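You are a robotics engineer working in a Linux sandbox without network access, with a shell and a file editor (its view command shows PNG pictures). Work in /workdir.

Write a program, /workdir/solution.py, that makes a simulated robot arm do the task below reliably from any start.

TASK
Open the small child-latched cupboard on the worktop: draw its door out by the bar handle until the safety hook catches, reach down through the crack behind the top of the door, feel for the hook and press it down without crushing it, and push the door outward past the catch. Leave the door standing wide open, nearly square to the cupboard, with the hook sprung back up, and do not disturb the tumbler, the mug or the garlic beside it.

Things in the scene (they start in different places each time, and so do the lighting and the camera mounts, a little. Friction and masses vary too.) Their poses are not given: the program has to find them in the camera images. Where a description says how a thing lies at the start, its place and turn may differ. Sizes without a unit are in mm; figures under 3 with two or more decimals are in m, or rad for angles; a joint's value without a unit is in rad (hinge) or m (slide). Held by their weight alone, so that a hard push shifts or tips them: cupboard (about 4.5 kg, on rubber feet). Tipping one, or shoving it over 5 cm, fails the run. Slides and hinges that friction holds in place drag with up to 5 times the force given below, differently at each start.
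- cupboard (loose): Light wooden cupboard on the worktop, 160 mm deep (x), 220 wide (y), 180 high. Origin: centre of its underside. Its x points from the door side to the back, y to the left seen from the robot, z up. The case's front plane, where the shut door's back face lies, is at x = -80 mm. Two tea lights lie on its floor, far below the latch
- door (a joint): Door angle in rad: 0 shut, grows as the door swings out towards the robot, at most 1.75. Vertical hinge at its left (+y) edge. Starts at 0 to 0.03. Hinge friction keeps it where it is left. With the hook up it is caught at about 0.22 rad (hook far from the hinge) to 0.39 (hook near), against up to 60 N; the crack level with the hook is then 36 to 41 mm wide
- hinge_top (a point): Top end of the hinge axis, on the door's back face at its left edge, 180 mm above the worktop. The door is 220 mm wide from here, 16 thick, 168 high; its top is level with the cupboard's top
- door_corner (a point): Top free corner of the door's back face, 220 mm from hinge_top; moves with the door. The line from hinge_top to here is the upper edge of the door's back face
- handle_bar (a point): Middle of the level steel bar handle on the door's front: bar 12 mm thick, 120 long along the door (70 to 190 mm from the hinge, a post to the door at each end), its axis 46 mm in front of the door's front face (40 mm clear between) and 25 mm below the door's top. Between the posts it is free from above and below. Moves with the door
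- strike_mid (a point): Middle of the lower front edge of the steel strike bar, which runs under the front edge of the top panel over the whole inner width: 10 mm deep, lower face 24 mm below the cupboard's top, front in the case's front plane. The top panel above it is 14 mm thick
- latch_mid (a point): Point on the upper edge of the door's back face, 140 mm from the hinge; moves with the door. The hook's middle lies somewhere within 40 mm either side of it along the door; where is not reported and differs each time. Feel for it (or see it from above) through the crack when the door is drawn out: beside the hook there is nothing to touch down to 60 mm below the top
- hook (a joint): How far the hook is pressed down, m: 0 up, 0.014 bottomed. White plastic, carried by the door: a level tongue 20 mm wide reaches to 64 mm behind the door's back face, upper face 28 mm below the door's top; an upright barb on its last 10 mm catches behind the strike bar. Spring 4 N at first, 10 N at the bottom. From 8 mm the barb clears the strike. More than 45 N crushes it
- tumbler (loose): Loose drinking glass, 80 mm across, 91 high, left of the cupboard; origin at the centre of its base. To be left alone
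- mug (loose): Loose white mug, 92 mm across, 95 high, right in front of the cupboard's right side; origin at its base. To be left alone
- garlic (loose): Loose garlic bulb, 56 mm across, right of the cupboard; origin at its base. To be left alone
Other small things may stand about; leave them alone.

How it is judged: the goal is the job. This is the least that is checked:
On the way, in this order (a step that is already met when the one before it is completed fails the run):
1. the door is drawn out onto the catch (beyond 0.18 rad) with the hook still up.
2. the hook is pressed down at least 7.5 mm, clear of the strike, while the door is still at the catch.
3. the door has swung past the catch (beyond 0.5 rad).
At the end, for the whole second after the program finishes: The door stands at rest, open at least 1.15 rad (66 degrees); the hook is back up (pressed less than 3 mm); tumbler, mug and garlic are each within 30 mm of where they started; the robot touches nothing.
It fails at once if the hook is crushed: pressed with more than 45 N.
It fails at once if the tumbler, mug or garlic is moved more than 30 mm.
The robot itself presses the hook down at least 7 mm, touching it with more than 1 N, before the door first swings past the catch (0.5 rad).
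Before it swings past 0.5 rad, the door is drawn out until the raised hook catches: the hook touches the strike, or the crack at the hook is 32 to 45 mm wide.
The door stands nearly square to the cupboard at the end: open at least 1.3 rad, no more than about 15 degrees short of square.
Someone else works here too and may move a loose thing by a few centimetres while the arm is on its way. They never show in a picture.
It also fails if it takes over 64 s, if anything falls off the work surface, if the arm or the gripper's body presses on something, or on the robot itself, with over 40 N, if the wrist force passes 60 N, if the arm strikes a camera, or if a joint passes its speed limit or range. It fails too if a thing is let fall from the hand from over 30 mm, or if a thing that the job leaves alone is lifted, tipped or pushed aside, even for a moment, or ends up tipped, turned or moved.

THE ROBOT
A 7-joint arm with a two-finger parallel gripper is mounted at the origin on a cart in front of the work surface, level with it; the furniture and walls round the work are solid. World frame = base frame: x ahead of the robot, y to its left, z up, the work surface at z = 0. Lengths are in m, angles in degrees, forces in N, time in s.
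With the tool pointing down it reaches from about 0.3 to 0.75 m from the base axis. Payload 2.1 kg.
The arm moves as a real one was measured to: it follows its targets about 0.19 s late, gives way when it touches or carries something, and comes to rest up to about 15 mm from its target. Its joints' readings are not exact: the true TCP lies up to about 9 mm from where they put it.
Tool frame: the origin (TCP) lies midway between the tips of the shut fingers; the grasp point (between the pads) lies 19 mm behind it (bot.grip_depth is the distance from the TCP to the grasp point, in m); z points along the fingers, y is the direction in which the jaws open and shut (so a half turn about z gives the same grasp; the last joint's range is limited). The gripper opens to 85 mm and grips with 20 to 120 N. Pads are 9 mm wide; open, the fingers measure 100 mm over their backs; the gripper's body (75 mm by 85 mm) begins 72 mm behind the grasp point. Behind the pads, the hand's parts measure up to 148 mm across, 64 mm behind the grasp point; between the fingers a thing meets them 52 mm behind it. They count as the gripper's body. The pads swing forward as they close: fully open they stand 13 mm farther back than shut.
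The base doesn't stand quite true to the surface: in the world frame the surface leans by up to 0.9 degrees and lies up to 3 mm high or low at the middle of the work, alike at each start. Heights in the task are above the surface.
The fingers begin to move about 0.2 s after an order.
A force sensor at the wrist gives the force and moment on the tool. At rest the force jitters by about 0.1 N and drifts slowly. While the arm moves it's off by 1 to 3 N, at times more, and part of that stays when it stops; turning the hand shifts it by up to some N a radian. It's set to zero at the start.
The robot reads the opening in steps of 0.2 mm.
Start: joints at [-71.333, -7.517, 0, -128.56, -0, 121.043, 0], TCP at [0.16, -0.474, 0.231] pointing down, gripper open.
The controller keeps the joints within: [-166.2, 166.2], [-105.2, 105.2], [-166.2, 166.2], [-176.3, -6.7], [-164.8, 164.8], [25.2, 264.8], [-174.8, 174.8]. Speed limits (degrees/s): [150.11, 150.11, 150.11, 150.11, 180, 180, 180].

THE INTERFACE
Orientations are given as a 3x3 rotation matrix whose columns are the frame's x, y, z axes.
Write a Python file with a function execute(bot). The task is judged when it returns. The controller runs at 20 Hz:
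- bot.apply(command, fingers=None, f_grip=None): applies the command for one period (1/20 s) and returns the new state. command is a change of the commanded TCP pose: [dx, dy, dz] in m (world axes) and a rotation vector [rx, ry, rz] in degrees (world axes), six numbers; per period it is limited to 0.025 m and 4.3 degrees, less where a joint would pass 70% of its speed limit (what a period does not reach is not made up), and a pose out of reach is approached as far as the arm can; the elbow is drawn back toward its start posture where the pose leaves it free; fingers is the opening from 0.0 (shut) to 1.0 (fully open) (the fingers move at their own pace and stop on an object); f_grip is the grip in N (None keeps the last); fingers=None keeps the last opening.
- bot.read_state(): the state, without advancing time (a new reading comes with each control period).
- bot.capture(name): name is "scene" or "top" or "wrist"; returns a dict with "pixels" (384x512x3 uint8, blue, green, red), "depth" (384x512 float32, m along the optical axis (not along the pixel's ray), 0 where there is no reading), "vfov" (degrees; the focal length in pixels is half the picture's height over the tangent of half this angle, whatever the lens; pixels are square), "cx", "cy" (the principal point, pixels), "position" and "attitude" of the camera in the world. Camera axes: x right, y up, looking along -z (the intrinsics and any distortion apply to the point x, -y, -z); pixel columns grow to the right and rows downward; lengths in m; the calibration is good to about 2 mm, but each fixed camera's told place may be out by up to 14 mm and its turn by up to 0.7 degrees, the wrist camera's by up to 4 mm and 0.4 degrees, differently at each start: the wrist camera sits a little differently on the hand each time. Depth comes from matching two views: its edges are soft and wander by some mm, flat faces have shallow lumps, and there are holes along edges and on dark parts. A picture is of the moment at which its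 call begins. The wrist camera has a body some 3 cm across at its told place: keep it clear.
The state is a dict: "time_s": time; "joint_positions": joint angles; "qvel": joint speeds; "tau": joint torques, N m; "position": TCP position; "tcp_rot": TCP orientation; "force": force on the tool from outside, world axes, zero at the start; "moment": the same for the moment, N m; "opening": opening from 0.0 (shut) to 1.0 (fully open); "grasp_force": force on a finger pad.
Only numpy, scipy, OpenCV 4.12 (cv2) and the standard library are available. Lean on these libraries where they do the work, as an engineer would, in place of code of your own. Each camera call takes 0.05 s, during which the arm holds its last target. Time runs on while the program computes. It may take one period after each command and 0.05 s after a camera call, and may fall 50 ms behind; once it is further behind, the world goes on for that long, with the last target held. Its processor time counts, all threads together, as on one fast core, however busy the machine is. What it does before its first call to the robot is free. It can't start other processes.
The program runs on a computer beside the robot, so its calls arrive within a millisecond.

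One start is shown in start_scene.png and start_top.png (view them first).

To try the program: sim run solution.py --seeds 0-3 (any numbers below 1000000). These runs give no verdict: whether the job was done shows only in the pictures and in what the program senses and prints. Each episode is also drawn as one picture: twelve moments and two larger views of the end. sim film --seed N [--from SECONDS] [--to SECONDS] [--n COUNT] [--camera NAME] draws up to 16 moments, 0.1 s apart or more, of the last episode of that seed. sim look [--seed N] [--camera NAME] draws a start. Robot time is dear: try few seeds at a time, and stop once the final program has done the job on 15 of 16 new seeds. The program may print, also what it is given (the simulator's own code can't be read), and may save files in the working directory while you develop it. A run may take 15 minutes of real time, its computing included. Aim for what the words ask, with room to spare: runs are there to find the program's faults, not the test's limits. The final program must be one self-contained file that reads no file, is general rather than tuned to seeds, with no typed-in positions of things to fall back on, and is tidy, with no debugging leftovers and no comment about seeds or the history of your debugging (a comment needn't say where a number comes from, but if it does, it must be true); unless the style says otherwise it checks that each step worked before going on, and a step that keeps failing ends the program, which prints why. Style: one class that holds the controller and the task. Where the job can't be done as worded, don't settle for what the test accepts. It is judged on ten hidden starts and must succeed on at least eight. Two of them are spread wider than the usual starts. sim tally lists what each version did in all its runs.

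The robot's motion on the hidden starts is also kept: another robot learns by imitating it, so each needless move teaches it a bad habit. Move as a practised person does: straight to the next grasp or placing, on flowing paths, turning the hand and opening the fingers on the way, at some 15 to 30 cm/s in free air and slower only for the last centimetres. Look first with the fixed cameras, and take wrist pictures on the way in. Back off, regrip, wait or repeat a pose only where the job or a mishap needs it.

View /workdir/start_scene.png

View /workdir/start_top.png

```bash
cd /workdir; ls -la; sim --help; sim run --help; sim film --help; sim look --help; nproc; python3 -c "import matplotlib; print(matplotlib.__version__)"
```

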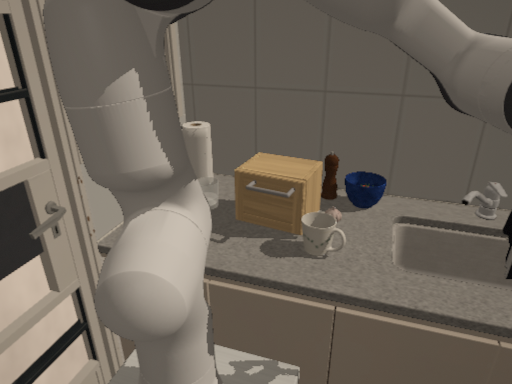

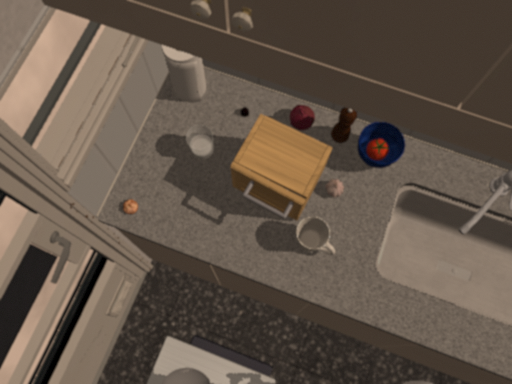

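```text
total 472
drwxr-xr-x  3 agent agent   4096 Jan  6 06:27 .
drwxr-xr-x 23 root  root    4096 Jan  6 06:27 ..
drwxr-xr-x  2 agent agent   4096 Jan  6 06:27 pics
-rw-r--r--  1 agent agent 207961 Jan  1  1970 start_scene.png
-rw-r--r--  1 agent agent 261429 Jan  1  1970 start_top.png
usage: sim [-h] {run,look,film,tally} ...

positional arguments:
  {run,look,film,tally}

options:
  -h, --help            show this help message and exit
usage: sim run [-h] [--seeds SEEDS] [--film] program

positional arguments:
  program

options:
  -h, --help     show this help message and exit
  --seeds SEEDS
  --film
usage: sim film [-h] [--seed SEED] [--from START] [--to STOP] [--n N]
                [--camera CAMERA]

options:
  -h, --help       show this help message and exit
  --seed SEED
  --from START
  --to STOP
  --n N
  --camera CAMERA
usage: sim look [-h] [--seed SEED] [--camera CAMERA]

options:
  -h, --help       show this help message and exit
  --seed SEED
  --camera CAMERA
4
Traceback (most recent call last):
  File "<string>", line 1, in <module>
    import matplotlib; print(matplotlib.__version__)
    ^^^^^^^^^^^^^^^^^
ModuleNotFoundError: No module named 'matplotlib'
```

```bash
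cd /workdir; mkdir -p data; cat > grab.py <<'E'
import numpy as np, pickle, time, os
def execute(bot):
    s=bot.read_state(); print(s, bot.grip_depth)
    d={n:bot.capture(n) for n in ("scene","top","wrist")}
    d['state']=s
    for n in ("scene","top","wrist"):
        print(n,{k:v for k,v in d[n].items() if k not in("pixels","depth")})
    pickle.dump(d,open("data/g%d.pkl"%len(os.listdir("data")),"wb"))
E
sim run grab.py --seeds 0-5; ls data pics
```

```text
seed 0: ran (1.45 s)
  peaks (forces smoothed over 0.04 s; joint_speed as a share of its limit): {'wrist_N': 0.05, 'joint_speed': 0.0}
  printed:
    {'time_s': 0.0, 'joint_positions': array([-7.13334783e+01, -7.32280397e+00,  4.25674881e-04, -1.28545520e+02,
            1.04018857e-05,  1.21038676e+02,  4.20437350e-04]), 'qvel': array([-0.15268288, -0.06384439, -0.13693718,  0.00159569,  0.07305432,
            0.24380858,  0.03666815]), 'tau': array([  0.295246  , -26.88117238,   0.23229632,  23.39041721,
             0.68155818,   2.45625614,   0.07259983]), 'position': array([ 0.15994903, -0.4734485 ,  0.22972893]), 'tcp_rot': array([[ 3.20057762e-01, -9.47397472e-01, -1.02883683e-03],
           [-9.47392586e-01, -3.20059416e-01,  3.04287924e-03],
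           [-3.21210502e-03,  8.15269119e-07, -9.99994841e-01]]), 'force': array([0., 0., 0.]), 'moment': array([-0.00397239, -0.00256949, -0.0059751 ]), 'grasp_force': 0.0, 'opening': 1.0004683840749415} 0.0187
    scene {'vfov': 53.7886009974373, 'cx': 257.0490403987126, 'cy': 191.78692095200174, 'position': array([-0.36329278, -0.26773544,  0.60432483]), 'attitude': array([[ 0.28801659,  0.42248464, -0.85939116],
           [-0.95710935,  0.09754018, -0.27281424],
           [-0.03143466,  0.90110634,  0.43245719]])}
    top {'vfov': 43.20355881113664, 'cx': 255.6263437738795, 'cy': 192.3201230109229, 'position': array([ 0.24890447, -0.04626713,  1.38725597]), 'attitude': array([[ 0.31152354,  0.90837091, -0.27895409],
           [-0.95023199,  0.2988767 , -0.08793108],
           [ 0.00349884,  0.2924637 ,  0.95627022]])}
    wrist {'vfov': 61.487120923864936, 'cx': 255.236745450058, 'cy': 189.80995669538686, 'position': array([ 0.15787749, -0.39410194,  0.40104534]), 'attitude': array([[ 9.47286470e-01, -3.09032392e-01, -8.45418465e-02],
           [ 3.20387413e-01,  9.13300359e-01,  2.51464431e-01],
           [-4.98555820e-04, -2.65294997e-01,  9.64167162e-01]])}
seed 1: ran (1.45 s)
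  peaks (forces smoothed over 0.04 s; joint_speed as a share of its limit): {'wrist_N': 0.05, 'joint_speed': 0.0}
  printed:
    {'time_s': 0.0, 'joint_positions': array([-7.13332054e+01, -7.32255394e+00,  4.51902819e-05, -1.28545792e+02,
            8.74727894e-05,  1.21039397e+02, -1.18829541e-04]), 'qvel': array([-0.13006826, -0.00641134,  0.15811448,  0.13538269,  0.09246686,
            0.12642103,  0.08097432]), 'tau': array([  0.29990352, -26.84651607,   0.24895688,  23.43167168,
             0.7124296 ,   2.4695666 ,   0.0720572 ]), 'position': array([ 0.15994893, -0.47344989,  0.22972568]), 'tcp_rot': array([[ 3.20064299e-01, -9.47395267e-01, -1.02582002e-03],
           [-9.47390389e-01, -3.20065943e-01,  3.04021320e-03],
           [-3.20861365e-03, -1.21168196e-06, -9.99994852e-01]]), 'force': array([0., 0., 0.]), 'moment': array([ 0.00589629, -0.01349043,  0.00399128]), 'grasp_force': 0.0, 'opening': 1.0004683840749415} 0.0187
    scene {'vfov': 53.7886009974373, 'cx': 257.0490403987126, 'cy': 191.78692095200174, 'position': array([-0.34371557, -0.24705087,  0.59897614]), 'attitude': array([[ 0.30829194,  0.40640723, -0.86011002],
           [-0.95128383,  0.12800662, -0.28048775],
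           [-0.00389247,  0.90468087,  0.42607203]])}
    top {'vfov': 43.20355881113664, 'cx': 255.6263437738795, 'cy': 192.3201230109229, 'position': array([ 0.2386725 , -0.05401491,  1.37658335]), 'attitude': array([[ 0.29487458,  0.92070026, -0.25565605],
           [-0.95547173,  0.28100304, -0.09006143],
           [-0.01107946,  0.27082895,  0.96256372]])}
    wrist {'vfov': 61.487120923864936, 'cx': 255.236745450058, 'cy': 189.80995669538686, 'position': array([ 0.15787616, -0.39410237,  0.40103821]), 'attitude': array([[ 9.47286470e-01, -3.09032392e-01, -8.45418465e-02],
           [ 3.20387413e-01,  9.13300359e-01,  2.51464431e-01],
           [-4.98555820e-04, -2.65294997e-01,  9.64167162e-01]])}
seed 2: ran (1.45 s)
  peaks (forces smoothed over 0.04 s; joint_speed as a share of its limit): {'wrist_N': 0.05, 'joint_speed': 0.0}
  printed:
    {'time_s': 0.0, 'joint_positions': array([-7.13328382e+01, -7.32254460e+00,  2.20663001e-04, -1.28545545e+02,
           -2.09358863e-04,  1.21039616e+02,  6.29948116e-05]), 'qvel': array([ 0.09837036,  0.05529185,  0.08381915, -0.11114849,  0.07337591,
            0.04751183,  0.03316979]), 'tau': array([  0.29462079, -26.87832663,   0.19716026,  23.39003919,
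             0.69105265,   2.45860822,   0.03511353]), 'position': array([ 0.15995328, -0.47345155,  0.2297279 ]), 'tcp_rot': array([[ 3.20072780e-01, -9.47392400e-01, -1.02787837e-03],
           [-9.47387551e-01, -3.20074431e-01,  3.03112323e-03],
           [-3.20066069e-03,  3.61912765e-06, -9.99994878e-01]]), 'force': array([0., 0., 0.]), 'moment': array([ 0.00148496,  0.00774713, -0.00421938]), 'grasp_force': 0.0, 'opening': 1.0004683840749415} 0.0187
    scene {'vfov': 53.7886009974373, 'cx': 257.0490403987126, 'cy': 191.78692095200174, 'position': array([-0.37051414, -0.26158472,  0.60501778]), 'attitude': array([[ 3.04784979e-01,  4.13124746e-01, -8.58157364e-01],
           [-9.52421032e-01,  1.31690850e-01, -2.74866691e-01],
           [-5.42758969e-04,  9.01102361e-01,  4.33606089e-01]])}
    top {'vfov': 43.20355881113664, 'cx': 255.6263437738795, 'cy': 192.3201230109229, 'position': array([ 0.23235909, -0.06509388,  1.41453972]), 'attitude': array([[ 0.29740028,  0.9140814 , -0.27569598],
           [-0.95472082,  0.28235504, -0.09372191],
           [-0.00782531,  0.29108561,  0.956665  ]])}
    wrist {'vfov': 61.487120923864936, 'cx': 255.236745450058, 'cy': 189.80995669538686, 'position': array([ 0.15787058, -0.39409583,  0.40102915]), 'attitude': array([[ 9.47286470e-01, -3.09032392e-01, -8.45418465e-02],
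           [ 3.20387413e-01,  9.13300359e-01,  2.51464431e-01],
           [-4.98555820e-04, -2.65294997e-01,  9.64167162e-01]])}
seed 3: ran (1.45 s)
  peaks (forces smoothed over 0.04 s; joint_speed as a share of its limit): {'wrist_N': 0.05, 'joint_speed': 0.0}
  printed:
    {'time_s': 0.0, 'joint_positions': array([-7.13331028e+01, -7.32259369e+00, -5.18372058e-05, -1.28545576e+02,
            4.54671982e-04,  1.21039254e+02,  1.49025629e-04]), 'qvel': array([ 0.01764557,  0.08581372, -0.03937838, -0.07514127, -0.00154861,
           -0.08506348,  0.01300233]), 'tau': array([  0.32980599, -26.86352719,   0.21525395,  23.35838921,
             0.69015165,   2.47872361,   0.07929012]), 'position': array([ 0.15995057, -0.47345032,  0.22972753]), 'tcp_rot': array([[ 3.20056848e-01, -9.47397791e-01, -1.01979281e-03],
           [-9.47392913e-01, -3.20058472e-01,  3.04020231e-03],
           [-3.20667429e-03, -6.89308584e-06, -9.99994859e-01]]), 'force': array([0., 0., 0.]), 'moment': array([-0.00392424, -0.0054554 , -0.00834225]), 'grasp_force': 0.0, 'opening': 1.0004683840749415} 0.0187
    scene {'vfov': 53.7886009974373, 'cx': 257.0490403987126, 'cy': 191.78692095200174, 'position': array([-0.35830795, -0.24806795,  0.60963507]), 'attitude': array([[ 0.33456249,  0.39445724, -0.85584545],
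           [-0.94188832,  0.16910919, -0.29025586],
           [ 0.03023781,  0.90321956,  0.42811226]])}
    top {'vfov': 43.20355881113664, 'cx': 255.6263437738795, 'cy': 192.3201230109229, 'position': array([ 0.24660595, -0.06507102,  1.40761722]), 'attitude': array([[ 0.34290497,  0.90237587, -0.26102486],
           [-0.93935404,  0.33102   , -0.08966466],
           [ 0.00549323,  0.27594122,  0.96115882]])}
    wrist {'vfov': 61.487120923864936, 'cx': 255.236745450058, 'cy': 189.80995669538686, 'position': array([ 0.15787513, -0.39409932,  0.401041  ]), 'attitude': array([[ 9.47286470e-01, -3.09032392e-01, -8.45418465e-02],
           [ 3.20387413e-01,  9.13300359e-01,  2.51464431e-01],
           [-4.98555820e-04, -2.65294997e-01,  9.64167162e-01]])}
seed 4: ran (1.45 s)
  peaks (forces smoothed over 0.04 s; joint_speed as a share of its limit): {'wrist_N': 0.05, 'joint_speed': 0.0}
  printed:
    {'time_s': 0.0, 'joint_positions': array([-7.13331411e+01, -7.32254245e+00,  1.43620682e-04, -1.28545358e+02,
            1.44384846e-04,  1.21039235e+02, -4.43029223e-04]), 'qvel': array([-0.04274701, -0.06847145, -0.07985734,  0.03806864,  0.0577641 ,
           -0.02194535,  0.01260136]), 'tau': array([ 3.07057813e-01, -2.69063742e+01,  2.02589402e-01,  2.33963948e+01,
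            6.74386061e-01,  2.50423256e+00,  2.67180431e-02]), 'position': array([ 0.1599512 , -0.47345163,  0.2297288 ]), 'tcp_rot': array([[ 3.20071856e-01, -9.47392716e-01, -1.02377706e-03],
           [-9.47387851e-01, -3.20073493e-01,  3.03611271e-03],
           [-3.20407497e-03, -1.86027996e-06, -9.99994867e-01]]), 'force': array([0., 0., 0.]), 'moment': array([ 0.01549504, -0.01112918,  0.0166399 ]), 'grasp_force': 0.0, 'opening': 1.0004683840749415} 0.0187
    scene {'vfov': 53.7886009974373, 'cx': 257.0490403987126, 'cy': 191.78692095200174, 'position': array([-0.35248113, -0.23955232,  0.62783051]), 'attitude': array([[ 0.29980083,  0.4320423 , -0.85056388],
           [-0.95396818,  0.14325323, -0.26348286],
           [ 0.00801028,  0.89040326,  0.45510205]])}
    top {'vfov': 43.20355881113664, 'cx': 255.6263437738795, 'cy': 192.3201230109229, 'position': array([ 0.24242992, -0.05701917,  1.3696657 ]), 'attitude': array([[ 0.25403096,  0.92558451, -0.28064494],
           [-0.96716905,  0.24092553, -0.08086353],
           [-0.0072315 ,  0.29197295,  0.95639924]])}
    wrist {'vfov': 61.487120923864936, 'cx': 255.236745450058, 'cy': 189.80995669538686, 'position': array([ 0.1578776 , -0.39410517,  0.40103795]), 'attitude': array([[ 9.47286470e-01, -3.09032392e-01, -8.45418465e-02],
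           [ 3.20387413e-01,  9.13300359e-01,  2.51464431e-01],
           [-4.98555820e-04, -2.65294997e-01,  9.64167162e-01]])}
seed 5: ran (1.45 s)
  peaks (forces smoothed over 0.04 s; joint_speed as a share of its limit): {'wrist_N': 0.05, 'joint_speed': 0.0}
  printed:
    {'time_s': 0.0, 'joint_positions': array([-7.13330823e+01, -7.32283175e+00,  7.26791881e-05, -1.28545992e+02,
            1.96213100e-04,  1.21038892e+02, -5.25663110e-04]), 'qvel': array([-0.07388687, -0.13688204,  0.03816825, -0.00081511,  0.06661883,
           -0.18601518, -0.07706226]), 'tau': array([  0.32151288, -26.91479159,   0.23435247,  23.3424371 ,
             0.66813225,   2.45000137,   0.08674255]), 'position': array([ 0.15994938, -0.47344591,  0.22972573]), 'tcp_rot': array([[ 3.20072579e-01, -9.47392469e-01, -1.02673790e-03],
           [-9.47387566e-01, -3.20074225e-01,  3.04779335e-03],
           [-3.21608881e-03, -2.79635731e-06, -9.99994828e-01]]), 'force': array([0., 0., 0.]), 'moment': array([-0.00130951,  0.00350514,  0.00561878]), 'grasp_force': 0.0, 'opening': 1.0004683840749415} 0.0187
    scene {'vfov': 53.7886009974373, 'cx': 257.0490403987126, 'cy': 191.78692095200174, 'position': array([-0.35259615, -0.23503463,  0.60191562]), 'attitude': array([[ 0.29809446,  0.39306989, -0.86984812],
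           [-0.95451759,  0.1170333 , -0.27422504],
           [-0.00598841,  0.9120303 ,  0.4100791 ]])}
    top {'vfov': 43.20355881113664, 'cx': 255.6263437738795, 'cy': 192.3201230109229, 'position': array([ 0.21970667, -0.05805137,  1.40227533]), 'attitude': array([[ 0.27602444,  0.91739422, -0.28670255],
           [-0.96114899,  0.26290994, -0.08408909],
           [-0.0017659 ,  0.29877451,  0.9543221 ]])}
    wrist {'vfov': 61.487120923864936, 'cx': 255.236745450058, 'cy': 189.80995669538686, 'position': array([ 0.15787126, -0.39409514,  0.40103381]), 'attitude': array([[ 9.47286470e-01, -3.09032392e-01, -8.45418465e-02],
           [ 3.20387413e-01,  9.13300359e-01,  2.51464431e-01],
           [-4.98555820e-04, -2.65294997e-01,  9.64167162e-01]])}
6 run
data:
g0.pkl
g1.pkl
g2.pkl
g3.pkl
g4.pkl
g5.pkl

pics:
```

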